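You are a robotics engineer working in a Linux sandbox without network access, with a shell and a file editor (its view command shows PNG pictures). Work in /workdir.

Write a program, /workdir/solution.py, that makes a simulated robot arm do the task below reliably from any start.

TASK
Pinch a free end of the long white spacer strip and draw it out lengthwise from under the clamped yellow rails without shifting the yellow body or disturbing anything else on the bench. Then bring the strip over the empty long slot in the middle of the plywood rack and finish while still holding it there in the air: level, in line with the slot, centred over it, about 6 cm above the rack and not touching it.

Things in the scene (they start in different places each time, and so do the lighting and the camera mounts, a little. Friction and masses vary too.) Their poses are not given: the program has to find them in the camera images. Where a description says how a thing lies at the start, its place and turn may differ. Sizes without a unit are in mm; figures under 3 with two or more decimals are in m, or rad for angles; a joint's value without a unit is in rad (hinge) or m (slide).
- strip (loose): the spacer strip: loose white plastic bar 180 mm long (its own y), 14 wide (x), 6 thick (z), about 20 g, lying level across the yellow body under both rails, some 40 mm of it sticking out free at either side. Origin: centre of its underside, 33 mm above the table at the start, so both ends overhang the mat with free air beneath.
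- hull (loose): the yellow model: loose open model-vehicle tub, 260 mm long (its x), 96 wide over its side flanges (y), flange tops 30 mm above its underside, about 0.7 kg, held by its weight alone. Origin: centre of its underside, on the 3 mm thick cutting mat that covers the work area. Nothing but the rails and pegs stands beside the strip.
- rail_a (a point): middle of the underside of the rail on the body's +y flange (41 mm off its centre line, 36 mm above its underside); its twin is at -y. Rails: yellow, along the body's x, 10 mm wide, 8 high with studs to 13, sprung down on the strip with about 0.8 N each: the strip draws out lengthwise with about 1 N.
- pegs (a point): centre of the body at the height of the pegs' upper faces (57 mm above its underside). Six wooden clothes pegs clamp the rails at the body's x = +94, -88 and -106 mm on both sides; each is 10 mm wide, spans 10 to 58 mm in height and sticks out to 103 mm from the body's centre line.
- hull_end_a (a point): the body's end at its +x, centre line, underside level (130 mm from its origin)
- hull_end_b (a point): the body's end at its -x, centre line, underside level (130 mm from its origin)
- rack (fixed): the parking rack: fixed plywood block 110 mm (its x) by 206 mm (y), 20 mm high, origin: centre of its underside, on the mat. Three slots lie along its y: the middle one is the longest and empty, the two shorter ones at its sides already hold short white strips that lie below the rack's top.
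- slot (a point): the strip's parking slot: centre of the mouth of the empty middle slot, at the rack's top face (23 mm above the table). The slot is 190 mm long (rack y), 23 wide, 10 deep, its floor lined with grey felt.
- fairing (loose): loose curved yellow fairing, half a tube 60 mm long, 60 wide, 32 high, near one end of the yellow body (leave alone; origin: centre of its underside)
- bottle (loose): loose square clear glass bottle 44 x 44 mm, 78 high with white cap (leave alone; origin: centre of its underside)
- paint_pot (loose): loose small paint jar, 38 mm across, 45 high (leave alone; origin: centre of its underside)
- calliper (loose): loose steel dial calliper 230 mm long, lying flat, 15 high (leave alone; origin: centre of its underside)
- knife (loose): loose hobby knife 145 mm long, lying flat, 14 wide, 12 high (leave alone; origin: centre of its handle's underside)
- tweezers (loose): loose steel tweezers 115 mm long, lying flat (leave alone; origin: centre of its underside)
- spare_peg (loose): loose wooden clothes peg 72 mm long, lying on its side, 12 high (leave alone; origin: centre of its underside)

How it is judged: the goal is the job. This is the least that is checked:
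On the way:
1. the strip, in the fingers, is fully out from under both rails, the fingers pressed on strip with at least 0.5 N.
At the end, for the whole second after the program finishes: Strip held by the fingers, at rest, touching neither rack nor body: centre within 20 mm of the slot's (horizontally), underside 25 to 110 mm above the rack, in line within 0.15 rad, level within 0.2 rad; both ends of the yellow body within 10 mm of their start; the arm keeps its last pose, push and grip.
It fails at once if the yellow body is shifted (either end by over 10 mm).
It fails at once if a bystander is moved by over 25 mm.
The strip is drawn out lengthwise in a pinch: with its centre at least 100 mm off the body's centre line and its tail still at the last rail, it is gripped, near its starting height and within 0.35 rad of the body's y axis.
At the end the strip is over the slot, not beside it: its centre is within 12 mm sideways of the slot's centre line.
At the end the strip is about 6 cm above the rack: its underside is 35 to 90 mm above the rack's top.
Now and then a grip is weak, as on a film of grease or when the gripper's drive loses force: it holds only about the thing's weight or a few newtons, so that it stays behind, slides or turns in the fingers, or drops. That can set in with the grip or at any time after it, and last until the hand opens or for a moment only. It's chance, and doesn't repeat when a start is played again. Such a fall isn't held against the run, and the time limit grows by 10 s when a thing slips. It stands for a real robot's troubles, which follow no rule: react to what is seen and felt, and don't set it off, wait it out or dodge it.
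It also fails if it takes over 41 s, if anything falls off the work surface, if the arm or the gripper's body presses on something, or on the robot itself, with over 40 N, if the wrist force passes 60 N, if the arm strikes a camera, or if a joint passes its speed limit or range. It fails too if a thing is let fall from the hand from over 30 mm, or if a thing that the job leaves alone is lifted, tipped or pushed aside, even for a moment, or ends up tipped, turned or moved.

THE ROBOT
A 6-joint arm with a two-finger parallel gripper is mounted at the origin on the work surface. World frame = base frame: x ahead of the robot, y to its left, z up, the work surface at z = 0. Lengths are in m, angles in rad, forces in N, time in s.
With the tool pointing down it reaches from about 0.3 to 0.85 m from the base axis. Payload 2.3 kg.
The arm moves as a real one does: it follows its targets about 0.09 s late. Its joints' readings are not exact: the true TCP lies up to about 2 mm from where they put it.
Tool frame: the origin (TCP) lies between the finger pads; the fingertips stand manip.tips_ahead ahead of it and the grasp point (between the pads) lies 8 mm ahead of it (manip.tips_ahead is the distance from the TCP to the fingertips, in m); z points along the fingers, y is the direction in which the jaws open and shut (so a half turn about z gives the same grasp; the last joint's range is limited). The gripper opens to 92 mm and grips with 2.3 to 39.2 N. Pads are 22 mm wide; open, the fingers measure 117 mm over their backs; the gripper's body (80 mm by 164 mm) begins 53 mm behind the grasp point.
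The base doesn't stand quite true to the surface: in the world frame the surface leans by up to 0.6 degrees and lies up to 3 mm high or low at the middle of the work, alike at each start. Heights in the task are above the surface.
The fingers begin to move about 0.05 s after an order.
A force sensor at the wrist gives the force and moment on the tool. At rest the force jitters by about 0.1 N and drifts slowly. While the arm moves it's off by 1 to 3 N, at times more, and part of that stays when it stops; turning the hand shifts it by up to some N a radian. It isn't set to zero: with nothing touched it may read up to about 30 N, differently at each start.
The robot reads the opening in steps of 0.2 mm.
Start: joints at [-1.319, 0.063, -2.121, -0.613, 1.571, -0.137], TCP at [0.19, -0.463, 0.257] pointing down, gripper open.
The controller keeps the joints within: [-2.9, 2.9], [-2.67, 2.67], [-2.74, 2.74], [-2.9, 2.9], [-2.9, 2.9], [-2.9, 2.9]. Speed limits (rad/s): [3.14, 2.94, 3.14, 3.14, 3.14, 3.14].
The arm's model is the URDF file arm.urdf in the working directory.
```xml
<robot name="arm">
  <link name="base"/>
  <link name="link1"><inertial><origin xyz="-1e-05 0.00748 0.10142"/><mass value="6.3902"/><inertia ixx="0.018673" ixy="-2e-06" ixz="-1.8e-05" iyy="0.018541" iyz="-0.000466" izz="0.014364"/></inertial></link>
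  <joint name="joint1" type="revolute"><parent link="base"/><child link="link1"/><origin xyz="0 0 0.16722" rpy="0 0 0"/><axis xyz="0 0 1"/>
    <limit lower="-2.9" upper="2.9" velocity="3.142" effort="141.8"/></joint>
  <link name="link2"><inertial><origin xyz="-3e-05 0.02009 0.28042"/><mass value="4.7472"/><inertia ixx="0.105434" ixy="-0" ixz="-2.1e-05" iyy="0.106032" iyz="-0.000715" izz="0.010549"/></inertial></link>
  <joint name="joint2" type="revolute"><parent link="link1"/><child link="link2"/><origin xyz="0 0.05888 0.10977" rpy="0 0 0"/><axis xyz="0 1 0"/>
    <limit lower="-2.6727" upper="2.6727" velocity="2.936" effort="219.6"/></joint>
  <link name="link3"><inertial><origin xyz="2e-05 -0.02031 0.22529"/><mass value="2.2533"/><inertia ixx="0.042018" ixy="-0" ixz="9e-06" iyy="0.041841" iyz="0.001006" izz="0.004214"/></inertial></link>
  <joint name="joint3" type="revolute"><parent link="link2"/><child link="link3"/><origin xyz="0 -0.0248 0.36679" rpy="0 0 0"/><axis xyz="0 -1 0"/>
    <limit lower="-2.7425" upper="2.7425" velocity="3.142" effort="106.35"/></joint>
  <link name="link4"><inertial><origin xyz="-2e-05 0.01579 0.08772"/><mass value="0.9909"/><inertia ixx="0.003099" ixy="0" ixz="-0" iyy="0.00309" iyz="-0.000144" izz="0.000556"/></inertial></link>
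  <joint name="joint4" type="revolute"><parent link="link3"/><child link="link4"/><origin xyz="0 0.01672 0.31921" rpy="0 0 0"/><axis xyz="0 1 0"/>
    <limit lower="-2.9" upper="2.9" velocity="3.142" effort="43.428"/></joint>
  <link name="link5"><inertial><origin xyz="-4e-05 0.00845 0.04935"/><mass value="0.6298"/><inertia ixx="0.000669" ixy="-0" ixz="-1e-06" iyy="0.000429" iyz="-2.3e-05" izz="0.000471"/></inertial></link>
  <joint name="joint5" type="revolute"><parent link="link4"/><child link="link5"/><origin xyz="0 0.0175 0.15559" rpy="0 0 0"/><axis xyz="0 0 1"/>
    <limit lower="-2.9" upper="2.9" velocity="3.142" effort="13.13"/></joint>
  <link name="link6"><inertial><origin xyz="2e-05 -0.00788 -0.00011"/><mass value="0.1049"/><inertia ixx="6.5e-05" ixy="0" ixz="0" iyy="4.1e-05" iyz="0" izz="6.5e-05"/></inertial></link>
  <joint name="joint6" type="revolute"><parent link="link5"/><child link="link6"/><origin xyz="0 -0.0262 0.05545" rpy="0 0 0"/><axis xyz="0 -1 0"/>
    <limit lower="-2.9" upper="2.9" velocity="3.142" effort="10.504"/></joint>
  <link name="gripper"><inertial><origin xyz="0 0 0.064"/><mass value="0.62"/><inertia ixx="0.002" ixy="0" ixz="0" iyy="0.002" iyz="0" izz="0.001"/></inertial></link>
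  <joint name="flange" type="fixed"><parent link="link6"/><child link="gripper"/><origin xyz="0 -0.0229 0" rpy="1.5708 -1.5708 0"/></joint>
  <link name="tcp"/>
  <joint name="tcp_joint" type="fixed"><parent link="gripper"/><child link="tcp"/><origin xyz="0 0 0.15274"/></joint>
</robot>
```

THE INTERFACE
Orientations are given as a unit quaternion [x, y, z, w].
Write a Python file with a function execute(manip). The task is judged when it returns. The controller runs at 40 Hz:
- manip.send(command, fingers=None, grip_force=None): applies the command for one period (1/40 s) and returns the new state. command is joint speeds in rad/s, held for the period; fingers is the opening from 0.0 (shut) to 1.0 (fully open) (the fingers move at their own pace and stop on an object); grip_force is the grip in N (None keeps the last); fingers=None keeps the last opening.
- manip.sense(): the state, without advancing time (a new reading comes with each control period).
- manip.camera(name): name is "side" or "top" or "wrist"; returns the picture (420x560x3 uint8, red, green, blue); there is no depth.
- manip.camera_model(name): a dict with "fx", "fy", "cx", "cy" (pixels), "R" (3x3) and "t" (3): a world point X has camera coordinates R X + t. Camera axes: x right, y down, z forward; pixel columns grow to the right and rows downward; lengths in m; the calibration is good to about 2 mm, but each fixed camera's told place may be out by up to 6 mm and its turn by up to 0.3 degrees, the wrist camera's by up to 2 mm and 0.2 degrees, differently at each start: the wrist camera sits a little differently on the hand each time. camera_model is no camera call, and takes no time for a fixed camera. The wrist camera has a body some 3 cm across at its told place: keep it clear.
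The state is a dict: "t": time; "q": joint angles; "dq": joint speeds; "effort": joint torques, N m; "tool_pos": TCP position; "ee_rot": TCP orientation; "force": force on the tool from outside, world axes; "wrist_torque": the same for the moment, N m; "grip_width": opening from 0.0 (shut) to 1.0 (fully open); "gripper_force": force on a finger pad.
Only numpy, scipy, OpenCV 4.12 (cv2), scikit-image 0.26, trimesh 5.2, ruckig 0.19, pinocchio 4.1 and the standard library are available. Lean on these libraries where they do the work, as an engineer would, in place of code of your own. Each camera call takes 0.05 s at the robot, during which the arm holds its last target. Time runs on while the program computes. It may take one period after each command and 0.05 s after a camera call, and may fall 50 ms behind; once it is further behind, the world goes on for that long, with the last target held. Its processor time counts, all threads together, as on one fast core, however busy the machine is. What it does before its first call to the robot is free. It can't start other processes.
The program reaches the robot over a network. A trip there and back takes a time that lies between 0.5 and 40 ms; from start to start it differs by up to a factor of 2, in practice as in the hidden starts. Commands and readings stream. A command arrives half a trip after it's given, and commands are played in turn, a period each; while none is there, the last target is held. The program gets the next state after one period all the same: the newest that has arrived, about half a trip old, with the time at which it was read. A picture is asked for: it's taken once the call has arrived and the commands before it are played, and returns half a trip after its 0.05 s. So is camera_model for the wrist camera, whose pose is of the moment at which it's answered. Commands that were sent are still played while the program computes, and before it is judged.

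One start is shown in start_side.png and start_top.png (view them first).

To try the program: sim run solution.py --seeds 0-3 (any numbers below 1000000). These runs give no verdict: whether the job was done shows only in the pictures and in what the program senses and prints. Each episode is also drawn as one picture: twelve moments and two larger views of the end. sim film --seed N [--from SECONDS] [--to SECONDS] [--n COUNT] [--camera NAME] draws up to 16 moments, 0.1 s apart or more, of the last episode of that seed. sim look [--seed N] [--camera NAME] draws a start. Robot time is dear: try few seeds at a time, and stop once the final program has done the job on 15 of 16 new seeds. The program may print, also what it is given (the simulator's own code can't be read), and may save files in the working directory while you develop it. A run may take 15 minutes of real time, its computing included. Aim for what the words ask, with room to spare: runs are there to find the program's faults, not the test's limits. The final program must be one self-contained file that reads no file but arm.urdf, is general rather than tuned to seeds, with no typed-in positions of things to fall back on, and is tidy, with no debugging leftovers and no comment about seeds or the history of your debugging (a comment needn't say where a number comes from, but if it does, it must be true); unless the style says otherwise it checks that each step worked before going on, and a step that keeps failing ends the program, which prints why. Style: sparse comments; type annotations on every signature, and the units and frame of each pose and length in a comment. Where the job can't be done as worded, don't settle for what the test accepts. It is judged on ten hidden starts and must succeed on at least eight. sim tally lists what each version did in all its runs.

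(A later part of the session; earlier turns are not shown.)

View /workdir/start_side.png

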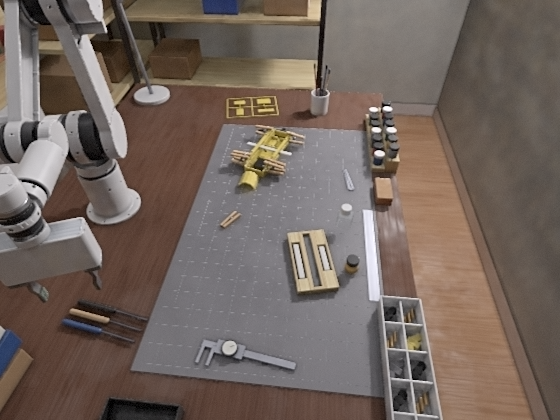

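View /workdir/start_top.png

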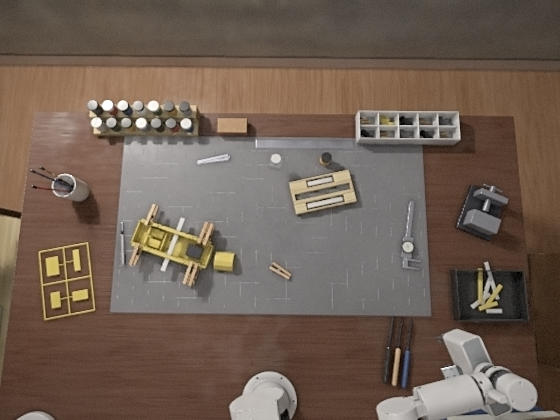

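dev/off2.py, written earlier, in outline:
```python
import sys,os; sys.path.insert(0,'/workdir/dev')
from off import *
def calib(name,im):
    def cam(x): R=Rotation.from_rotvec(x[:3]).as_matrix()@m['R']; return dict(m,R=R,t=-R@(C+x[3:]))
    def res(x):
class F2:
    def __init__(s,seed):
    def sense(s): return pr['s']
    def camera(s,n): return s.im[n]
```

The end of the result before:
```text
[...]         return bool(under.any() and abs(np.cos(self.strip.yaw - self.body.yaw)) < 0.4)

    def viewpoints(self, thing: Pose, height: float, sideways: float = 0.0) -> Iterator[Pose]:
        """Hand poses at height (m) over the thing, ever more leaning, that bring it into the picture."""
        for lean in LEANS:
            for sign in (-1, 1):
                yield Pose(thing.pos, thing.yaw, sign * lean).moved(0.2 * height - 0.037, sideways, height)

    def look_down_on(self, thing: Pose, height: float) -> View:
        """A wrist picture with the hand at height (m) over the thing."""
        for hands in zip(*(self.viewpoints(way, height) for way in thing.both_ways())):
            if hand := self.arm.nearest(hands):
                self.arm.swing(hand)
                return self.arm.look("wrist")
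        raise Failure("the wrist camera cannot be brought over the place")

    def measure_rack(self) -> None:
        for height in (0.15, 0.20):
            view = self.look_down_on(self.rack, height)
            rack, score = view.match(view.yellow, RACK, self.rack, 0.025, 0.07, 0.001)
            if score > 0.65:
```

```bash
cd /workdir; sim run solution.py --seeds 1000-1007 | tee dev/f1.txt; cat > dev/ends.py <<'E'
import sys,re,cv2,numpy as np
fs=re.findall(r'seed (\d+) drawn, picture: (\S+)',open(sys.argv[1]).read()); o=[]
for s,f in fs:
    im=cv2.imread(f); first=cv2.resize(im[20:200,60:240],(300,300)); last=cv2.resize(im[470:650,960:1140],(300,300))
    t=np.hstack([cv2.resize(im[675:,150:450],(200,300),interpolation=cv2.INTER_AREA),cv2.resize(im[780:1040,700:1080],(438,300)),first,last])[:, :]
    cv2.putText(t,s,(5,295),0,.8,(0,0,255),2); o.append(t)
while len(o)%2: o.append(o[0]*0)
cv2.imwrite('m.png',np.vstack([np.hstack(o[i:i+2]) for i in range(0,len(o),2)]))
E
python3 dev/ends.py dev/f1.txt
```

View /workdir/m.png

```text
seed 1000: ran (18.52 s, 0.41 s of it while the program computed)
  peaks (forces smoothed over 0.04 s; joint_speed as a share of its limit): {'wrist_N': 2.67, 'joint_speed': 0.63}
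  printed:
    Holding the strip over the slot.
seed 1001: ran (18.52 s, 0.42 s of it while the program computed)
  peaks (forces smoothed over 0.04 s; joint_speed as a share of its limit): {'wrist_N': 3.36, 'joint_speed': 0.63}
  printed:
    Holding the strip over the slot.
seed 1002: ran (17.89 s, 0.43 s of it while the program computed)
  peaks (forces smoothed over 0.04 s; joint_speed as a share of its limit): {'wrist_N': 1.98, 'joint_speed': 0.56}
  printed:
    Holding the strip over the slot.
seed 1003: ran (16.29 s, 0.41 s of it while the program computed)
  peaks (forces smoothed over 0.04 s; joint_speed as a share of its limit): {'wrist_N': 1.49, 'joint_speed': 0.44}
  printed:
    Holding the strip over the slot.
seed 1004: ran (17.45 s, 0.39 s of it while the program computed)
  peaks (forces smoothed over 0.04 s; joint_speed as a share of its limit): {'wrist_N': 2.9, 'joint_speed': 0.62}
  printed:
    Holding the strip over the slot.
seed 1005: ran (17.87 s, 0.37 s of it while the program computed)
  peaks (forces smoothed over 0.04 s; joint_speed as a share of its limit): {'wrist_N': 3.12, 'joint_speed': 0.63}
  printed:
    Holding the strip over the slot.
seed 1006: ran (17.31 s, 0.48 s of it while the program computed)
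  peaks (forces smoothed over 0.04 s; joint_speed as a share of its limit): {'wrist_N': 1.5, 'joint_speed': 0.63}
  printed:
    Holding the strip over the slot.
seed 1007: ran (18.52 s, 0.38 s of it while the program computed)
  peaks (forces smoothed over 0.04 s; joint_speed as a share of its limit): {'wrist_N': 3.4, 'joint_speed': 0.6}
  printed:
    Holding the strip over the slot.
seed 1000 drawn, picture: /workdir/pics/film_27_1000.png
seed 1001 drawn, picture: /workdir/pics/film_27_1001.png
seed 1002 drawn, picture: /workdir/pics/film_27_1002.png
seed 1003 drawn, picture: /workdir/pics/film_27_1003.png
seed 1004 drawn, picture: /workdir/pics/film_27_1004.png
seed 1005 drawn, picture: /workdir/pics/film_27_1005.png
seed 1006 drawn, picture: /workdir/pics/film_27_1006.png
seed 1007 drawn, picture: /workdir/pics/film_27_1007.png
8 run
```

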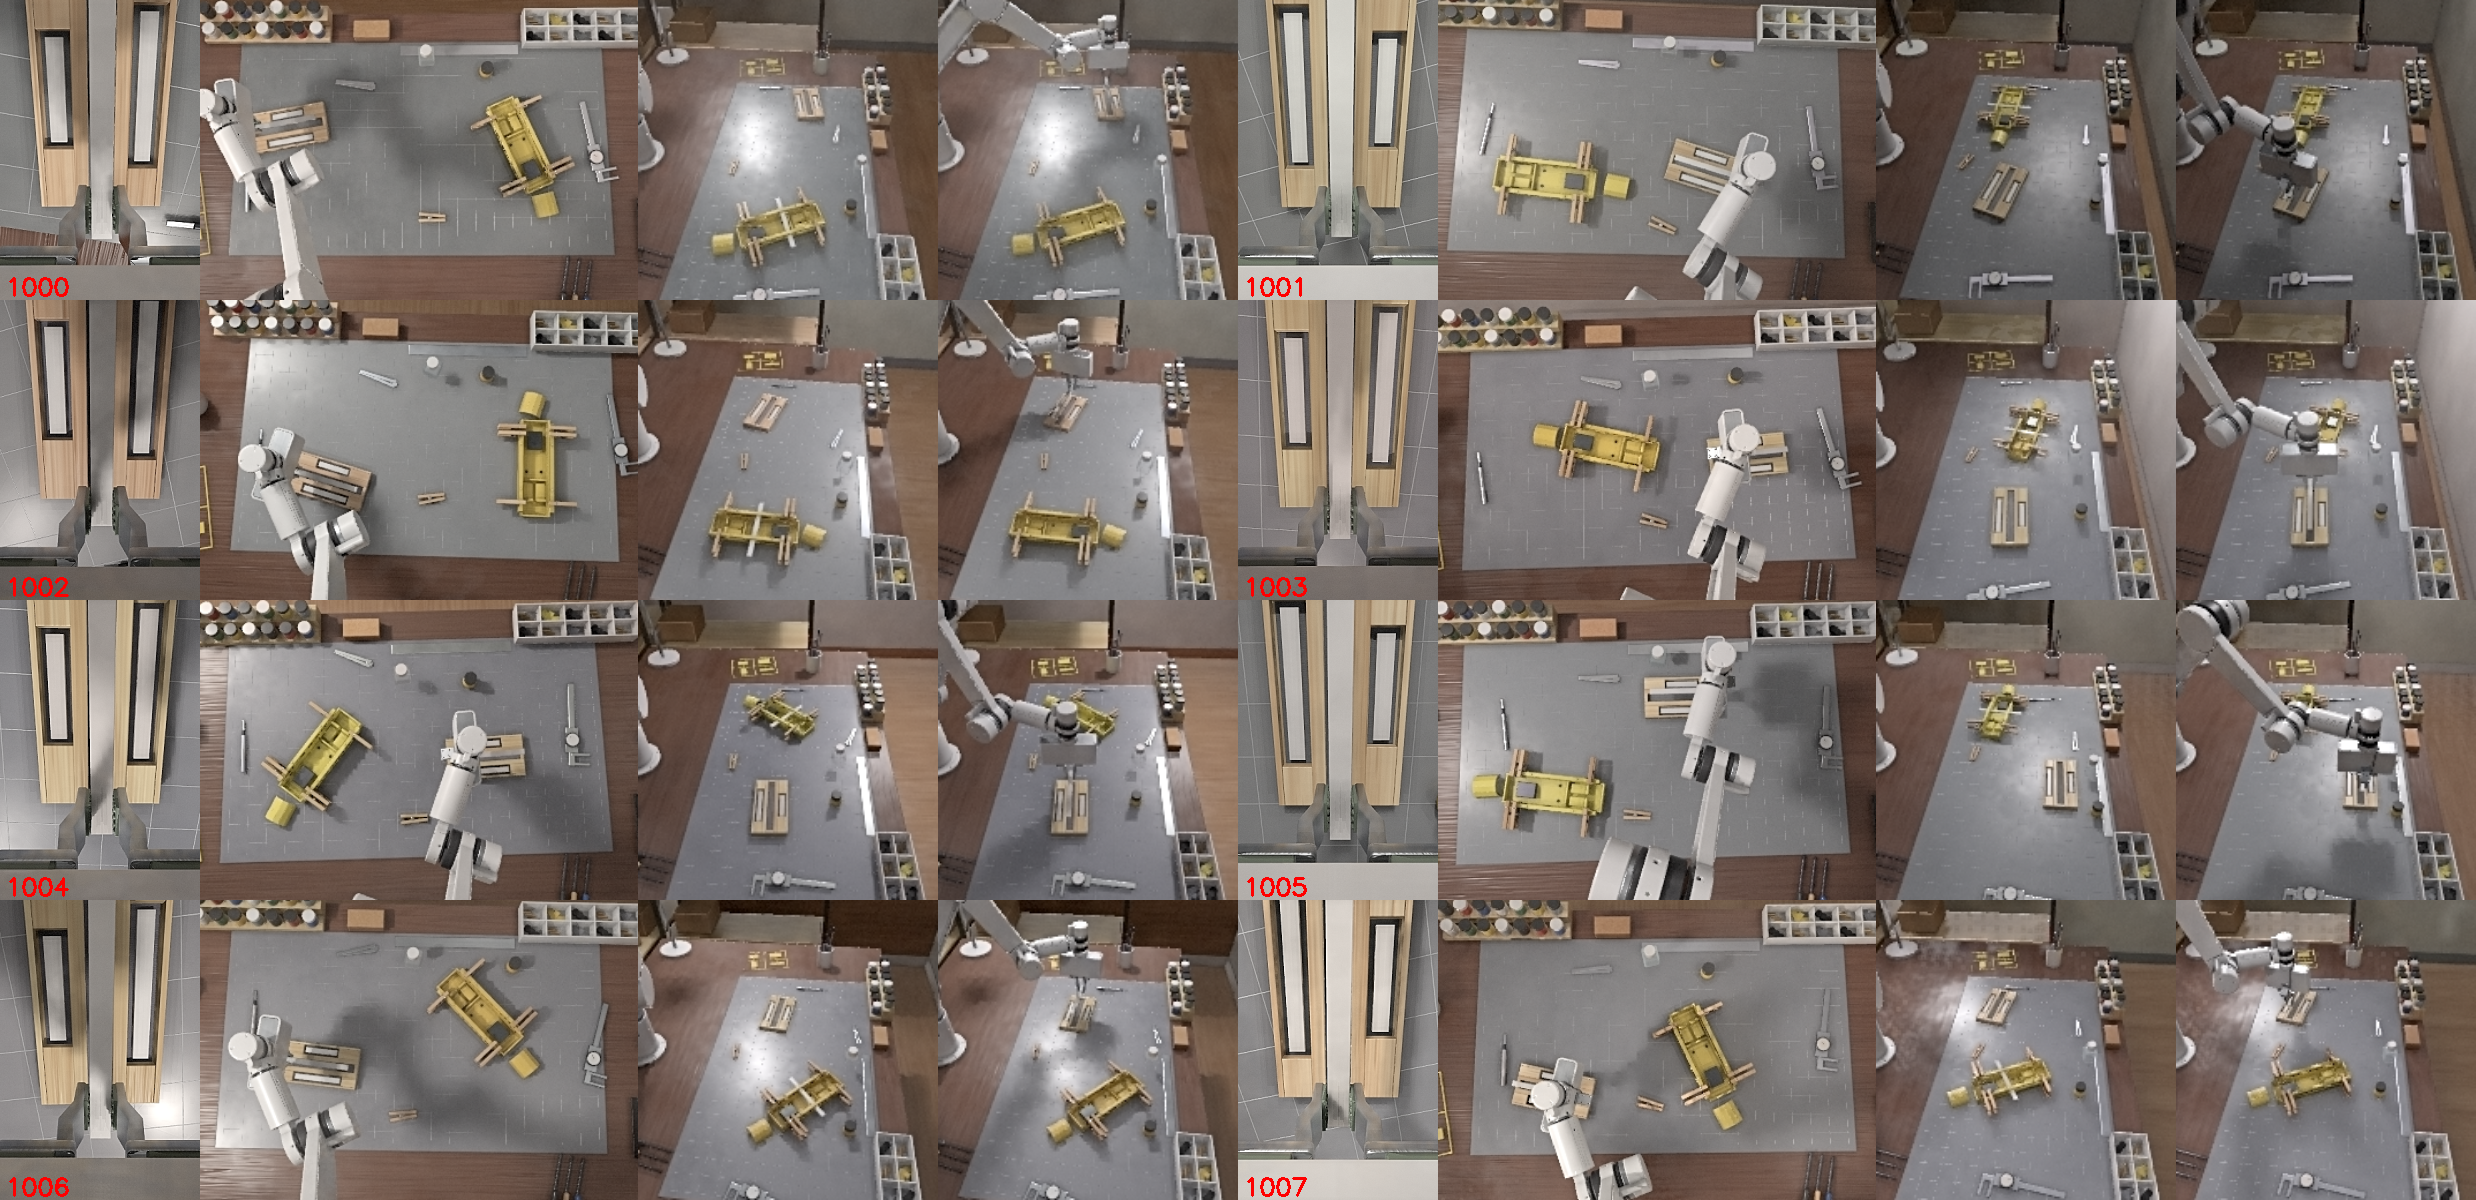

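```bash
cd /workdir; for c in top side; do for s in 1006 1007; do p=$(sim look --seed $s --camera $c | awk '{print $2}'); mv $p data/looks/${c}_$s.png; done; done
cat > dev/off6.py <<'E'
import sys,os; sys.path.insert(0,'/workdir/dev')
from off2 import *
for s in [1006,1007]+list(range(10,58)):
    f=F2(s); j=Job(Arm(f)); top=j.bench.top; tint,shade=contrast(top); y=top.yellow.copy(); y-=np.median(top.rectify(y,Pose(np.array([.55,0,0]),0.),(.2,.35),.01))
    for x,l,w,h in BODY_BLOCKS:
        top.blank(y,j.body.moved(x),l+.025,w+.025)
    top.blank(shade,j.body,.26,.096); top.blank(shade,j.rack,.206,.11); top.blank(y,j.rack,.23,.135)
    pl=Pose(np.array([.55,0,.048]),0.)
    g=cv2.dilate(top.rectify(shade*(tint<.04),pl,(.28,.48),.003),disk(3)); Y=cv2.dilate(top.rectify(y,pl,(.28,.48),.003),disk(8))
    o=[]
    for k in range(4):
        v,_,(c,r),_=cv2.minMaxLoc(g); P=np.array([.55+(c-g.shape[1]//2)*.003,(r-g.shape[0]//2)*.003,0]); L=j.body.local(P)
        if v<-.22 and (k==0 or (abs(L[0])<.1 and abs(L[1])<.27)): o.append('%.2f y%.2f @(%.2f,%.2f) body(%.0f,%.0f) |'%(v,Y[r,c],*P[:2],*L[:2]*1e3))
        cv2.circle(g,(c,r),14,0,-1)
    print(s,*o)
    if s>1000: print('   ',[(round(float(c),2),int(g.end),g.lean,round(float(st.yaw),2)) for c,st,g in j.drawing_grips() if g.lean==0])
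E
python3 dev/off6.py
```

```text
1006 -0.47 y0.15 @(0.76,-0.27) body(24,-161) | -0.28 y0.05 @(0.73,-0.16) body(74,-63) |
    [(2.03, 1, 0.0, 2.28), (1.23, -1, -0.0, 5.43)]
1007 -0.38 y0.14 @(0.75,-0.11) body(203,-106) |
    [(1.7, -1, -0.0, 2.04), (2.27, 1, 0.0, 2.04), (1.47, -1, -0.0, 5.19), (2.5, 1, 0.0, 5.19)]
10 -0.44 y0.15 @(0.75,-0.14) body(113,272) | -0.25 y0.05 @(0.54,0.19) body(-71,-74) |
11 -0.49 y0.16 @(0.74,-0.20) body(428,174) | -0.37 y0.07 @(0.63,0.29) body(-64,69) | -0.30 y0.07 @(0.50,0.26) body(-28,-63) |
12 -0.38 y0.03 @(0.81,-0.31) body(-348,17) | -0.35 y0.06 @(0.54,-0.21) body(-73,-69) |
13 -0.47 y0.10 @(0.76,-0.11) body(-208,-117) |
14 -0.60 y0.14 @(0.76,-0.16) body(-6,171) | -0.31 y0.06 @(0.53,-0.23) body(19,-62) | -0.28 y0.06 @(0.54,-0.27) body(67,-64) | -0.26 y0.06 @(0.47,-0.14) body(-77,-107) |
15 -0.40 y0.13 @(0.77,-0.18) body(-418,273) | -0.34 y0.07 @(0.52,0.21) body(-7,67) | -0.29 y0.07 @(0.48,0.23) body(35,72) |
16 -0.51 y0.13 @(0.74,-0.19) body(-91,-211) | -0.35 y0.08 @(0.42,-0.12) body(70,64) |
17 -0.45 y0.13 @(0.75,-0.20) body(-391,-292) | -0.33 y0.06 @(0.53,0.36) body(76,76) | -0.31 y0.06 @(0.66,0.32) body(75,-63) |
18 -0.55 y0.16 @(0.78,-0.15) body(-118,-292) |
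19 -0.46 y0.13 @(0.72,-0.15) body(153,-324) |
20 -0.40 y0.16 @(0.75,-0.17) body(-351,63) |
21 -0.41 y0.12 @(0.75,-0.18) body(-472,88) | -0.33 y0.03 @(0.52,0.34) body(72,-65) | -0.32 y0.02 @(0.49,0.18) body(-28,63) | -0.30 y0.02 @(0.42,0.25) body(72,67) |
22 -0.51 y0.17 @(0.78,-0.16) body(155,-213) | -0.28 y0.07 @(0.61,-0.18) body(69,-64) | -0.27 y0.07 @(0.55,-0.30) body(-65,-60) | -0.26 y0.07 @(0.57,-0.26) body(-19,-61) |
23 -0.56 y0.15 @(0.75,-0.14) body(351,-82) | -0.37 y0.05 @(0.47,0.11) body(-27,-64) | -0.34 y0.05 @(0.50,0.08) body(16,-68) |
24 -0.55 y0.15 @(0.79,-0.13) body(-408,57) |
25 -0.48 y0.10 @(0.78,-0.17) body(242,242) | -0.28 y0.08 @(0.64,0.15) body(-65,65) |
26 -0.43 y0.11 @(0.78,-0.13) body(-312,-233) | -0.31 y0.05 @(0.50,0.28) body(75,63) |
27 -0.47 y0.15 @(0.81,-0.19) body(-273,59) |
28 -0.42 y0.12 @(0.77,-0.14) body(-381,319) |
29 -0.56 y0.14 @(0.78,-0.17) body(-125,374) | -0.24 y0.06 @(0.63,0.10) body(-60,68) |
30 -0.52 y0.13 @(0.76,-0.21) body(388,-189) | -0.31 y0.07 @(0.54,0.04) body(71,-67) |
31 -0.45 y0.17 @(0.79,-0.16) body(-223,314) | -0.36 y0.09 @(0.39,-0.31) body(-26,-65) | -0.25 y0.09 @(0.38,-0.26) body(-67,-76) |
32 -0.52 y0.15 @(0.75,-0.22) body(180,-126) | -0.41 y0.06 @(0.63,-0.15) body(69,-63) | -0.40 y0.06 @(0.50,-0.15) body(-69,-63) | -0.37 y0.06 @(0.54,-0.15) body(-24,-60) |
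33 -0.36 y0.18 @(0.80,-0.13) body(-354,213) | -0.25 y0.07 @(0.54,-0.29) body(-72,92) | -0.25 y0.07 @(0.46,-0.35) body(19,60) |
34 -0.33 y0.13 @(0.75,-0.15) body(120,-393) | -0.30 y0.05 @(0.60,0.16) body(55,-61) |
35 -0.46 y0.11 @(0.74,-0.18) body(-253,253) | -0.24 y0.07 @(0.36,-0.18) body(-73,-86) |
36 -0.43 y0.11 @(0.78,-0.15) body(501,76) | -0.35 y0.06 @(0.43,0.22) body(9,-63) | -0.34 y0.06 @(0.46,0.17) body(69,-61) | -0.27 y0.07 @(0.51,0.35) body(-69,68) |
37 -0.49 y0.16 @(0.74,-0.18) body(-203,83) | -0.31 y0.08 @(0.60,-0.22) body(-63,59) | -0.25 y0.08 @(0.51,-0.27) body(44,59) |
38 -0.39 y0.12 @(0.76,-0.17) body(-438,-225) |
39 -0.50 y0.15 @(0.78,-0.16) body(-103,310) | -0.38 y0.07 @(0.40,-0.12) body(-73,-76) | -0.30 y0.07 @(0.54,-0.14) body(-72,62) | -0.24 y0.07 @(0.39,-0.22) body(27,-68) |
40 -0.43 y0.14 @(0.78,-0.14) body(-261,-162) | -0.29 y0.05 @(0.56,-0.35) body(-66,62) | -0.23 y0.05 @(0.45,-0.34) body(51,63) | -0.22 y0.05 @(0.51,-0.35) body(-15,63) |
41 -0.43 y0.11 @(0.73,-0.12) body(-453,95) | -0.38 y0.05 @(0.43,0.26) body(28,64) | -0.35 y0.05 @(0.46,0.23) body(-16,64) | -0.35 y0.05 @(0.39,0.29) body(70,70) |
42 -0.40 y0.12 @(0.77,-0.13) body(212,445) | -0.30 y0.05 @(0.56,0.27) body(-62,83) |
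43 -0.59 y0.16 @(0.77,-0.19) body(373,120) | -0.32 y0.07 @(0.43,0.03) body(14,-63) | -0.31 y0.07 @(0.46,-0.02) body(68,-60) |
44 -0.53 y0.15 @(0.77,-0.17) body(405,-65) | -0.24 y0.09 @(0.49,0.14) body(-13,-63) |
45 -0.50 y0.15 @(0.77,-0.16) body(504,-146) | -0.27 y0.04 @(0.51,0.40) body(-70,72) |
46 -0.56 y0.14 @(0.75,-0.20) body(433,317) | -0.35 y0.04 @(0.60,0.31) body(-39,86) |
47 -0.51 y0.13 @(0.77,-0.15) body(-439,44) |
48 -0.48 y0.13 @(0.76,-0.12) body(295,375) |
49 -0.38 y0.13 @(0.80,-0.21) body(190,426) | -0.38 y0.05 @(0.54,0.30) body(-66,-78) | -0.33 y0.03 @(0.68,0.17) body(-42,108) |
50 -0.39 y0.13 @(0.79,-0.17) body(349,-356) |
51 -0.53 y0.17 @(0.76,-0.19) body(-34,-261) |
52 -0.46 y0.14 @(0.78,-0.17) body(-274,128) |
53 -0.54 y0.14 @(0.76,-0.20) body(-65,-214) | -0.27 y0.06 @(0.49,-0.03) body(71,74) |
54 -0.31 y0.11 @(0.78,-0.17) body(46,289) |
55 -0.50 y0.16 @(0.80,-0.17) body(317,-51) |
56 -0.51 y0.15 @(0.80,-0.15) body(443,-200) | -0.33 y0.06 @(0.43,0.23) body(-76,-115) | -0.32 y0.06 @(0.56,0.19) body(49,-68) |
57 -0.54 y0.16 @(0.79,-0.11) body(-28,-505) | -0.37 y0.04 @(0.51,0.41) body(65,80) |
```

```bash
cd /workdir; sim run solution.py --seeds 1008-1015 | tee dev/f2.txt | grep -v drawn; python3 dev/ends.py dev/f2.txt
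```

View /workdir/m.png

```text
seed 1008: ran (16.83 s, 0.48 s of it while the program computed)
  peaks (forces smoothed over 0.04 s; joint_speed as a share of its limit): {'wrist_N': 1.44, 'joint_speed': 0.43}
  printed:
    Holding the strip over the slot.
seed 1009: ran (16.52 s, 0.43 s of it while the program computed)
  peaks (forces smoothed over 0.04 s; joint_speed as a share of its limit): {'wrist_N': 2.29, 'joint_speed': 0.45}
  printed:
    Holding the strip over the slot.
seed 1010: ran (19.06 s, 0.47 s of it while the program computed)
  peaks (forces smoothed over 0.04 s; joint_speed as a share of its limit): {'wrist_N': 1.45, 'joint_speed': 0.32}
  printed:
    Holding the strip over the slot.
seed 1011: ran (19.09 s, 0.41 s of it while the program computed)
  peaks (forces smoothed over 0.04 s; joint_speed as a share of its limit): {'wrist_N': 3.72, 'joint_speed': 0.63}
  printed:
    Holding the strip over the slot.
seed 1012: ran (16.63 s, 0.38 s of it while the program computed)
  peaks (forces smoothed over 0.04 s; joint_speed as a share of its limit): {'wrist_N': 1.38, 'joint_speed': 0.62}
  printed:
    Holding the strip over the slot.
seed 1013: ran (17.58 s, 0.38 s of it while the program computed)
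  peaks (forces smoothed over 0.04 s; joint_speed as a share of its limit): {'wrist_N': 2.74, 'joint_speed': 0.51}
  printed:
    Holding the strip over the slot.
seed 1014: ran (18.5 s, 0.66 s of it while the program computed)
  peaks (forces smoothed over 0.04 s; joint_speed as a share of its limit): {'wrist_N': 3.36, 'joint_speed': 0.63}
  printed:
    Holding the strip over the slot.
seed 1015: ran (17.92 s, 0.55 s of it while the program computed)
  peaks (forces smoothed over 0.04 s; joint_speed as a share of its limit): {'wrist_N': 1.69, 'joint_speed': 0.37}
  printed:
    Holding the strip over the slot.
8 run
```

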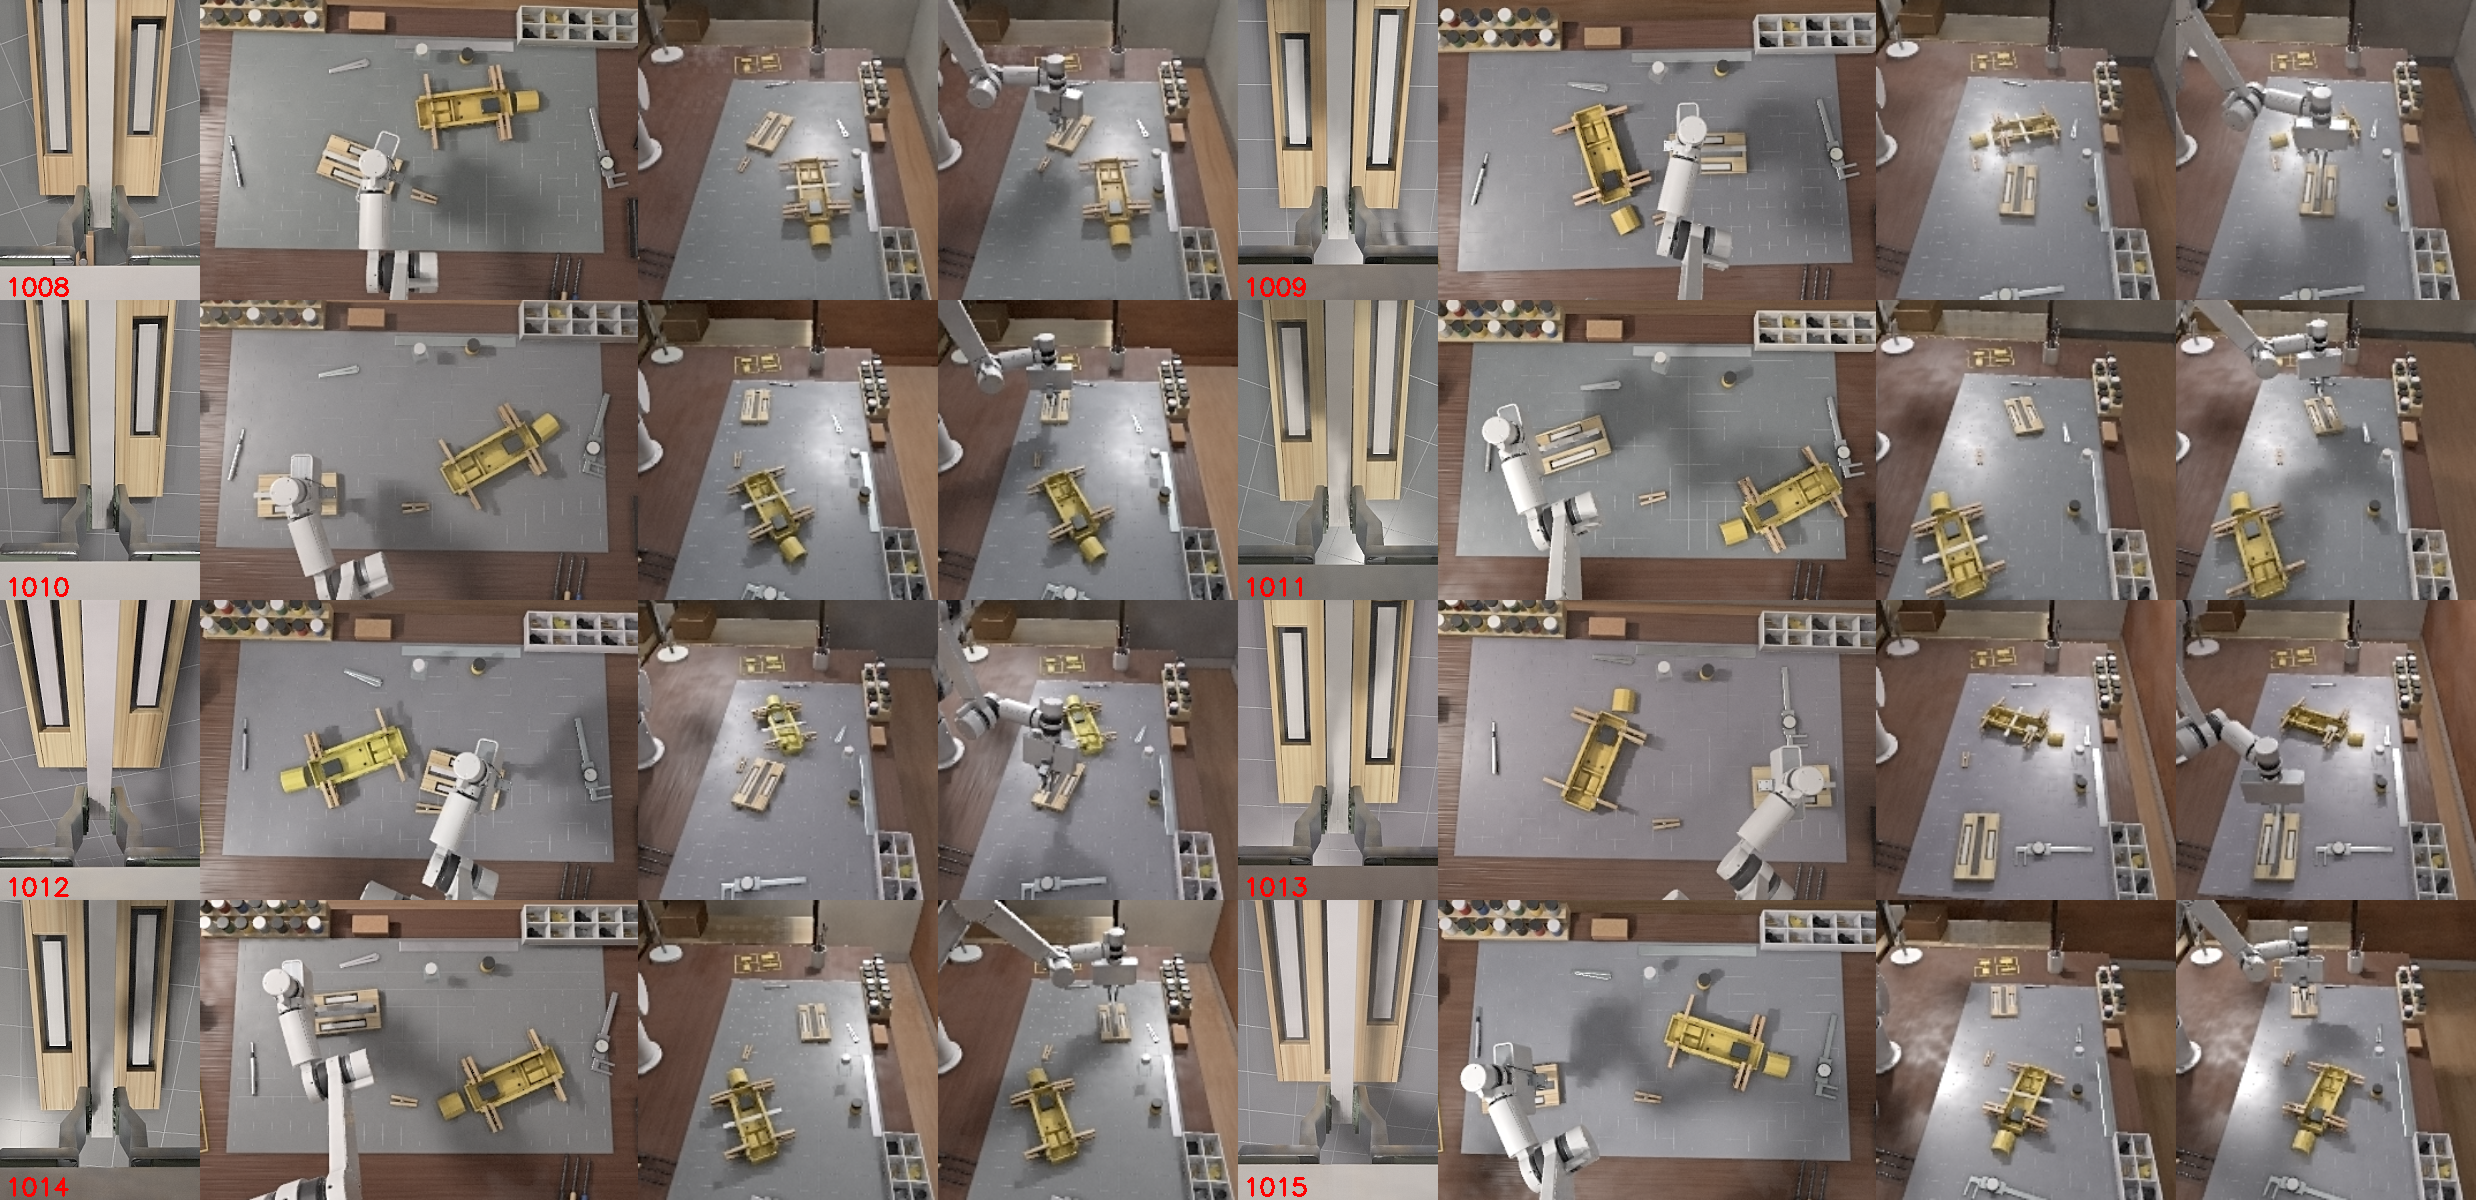

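```bash
cd /workdir; sim tally | tail -30; python3 - <<'E'
import ast,sys
t=ast.parse(open('solution.py').read())
print('unannotated:',[f.name for f in ast.walk(t) if isinstance(f,ast.FunctionDef) and (f.returns is None or any(a.annotation is None for a in f.args.args if a.arg!='self'))])
sys.path.insert(0,'dev')
from off2 import *
j=Job(Arm(F2(15))); j.surface=.0021; j.rack=Pose(np.array([.6219,-.1765,.023]),1.466); j.strip=Pose(np.array([.6195,-.1768,.0219]),1.435,-.004)
try: print(j.plan_grip())
except Failure as e: print('in slot ->',e)
E
grep -n -i "seed\|debug\|todo" solution.py; wc -l solution.py
```

```text
version 1, dev/probe.py: 2 runs, on seeds 1-2; peak wrist force 0 N, highest fall 0 mm, largest shift of a thing to be left alone 0 mm
version 2, dev/collect.py: 2 runs, on seeds 15,54; peak wrist force 6 N, highest fall 0 mm, largest shift of a thing to be left alone 0 mm
version 3, dev/rec.py: 3 runs, on seeds 13,24,53; peak wrist force 4 N, highest fall 0 mm, largest shift of a thing to be left alone 0 mm
version 4, dev/rec.py: 6 runs, on seeds 13,15,24,53-54; peak wrist force 61 N, highest fall 76 mm, largest shift of a thing to be left alone 0 mm
version 5, dev/rec.py: 6 runs, on seeds 13,15,24,54; peak wrist force 60 N, highest fall 68 mm, largest shift of a thing to be left alone 0 mm
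version 6, solution.py as it stands: 16 runs, on seeds 1000-1015; peak wrist force 4 N, highest fall 0 mm, largest shift of a thing to be left alone 0 mm
unannotated: []
in slot -> the strip lies where the fingers cannot get at it
893 solution.py
```

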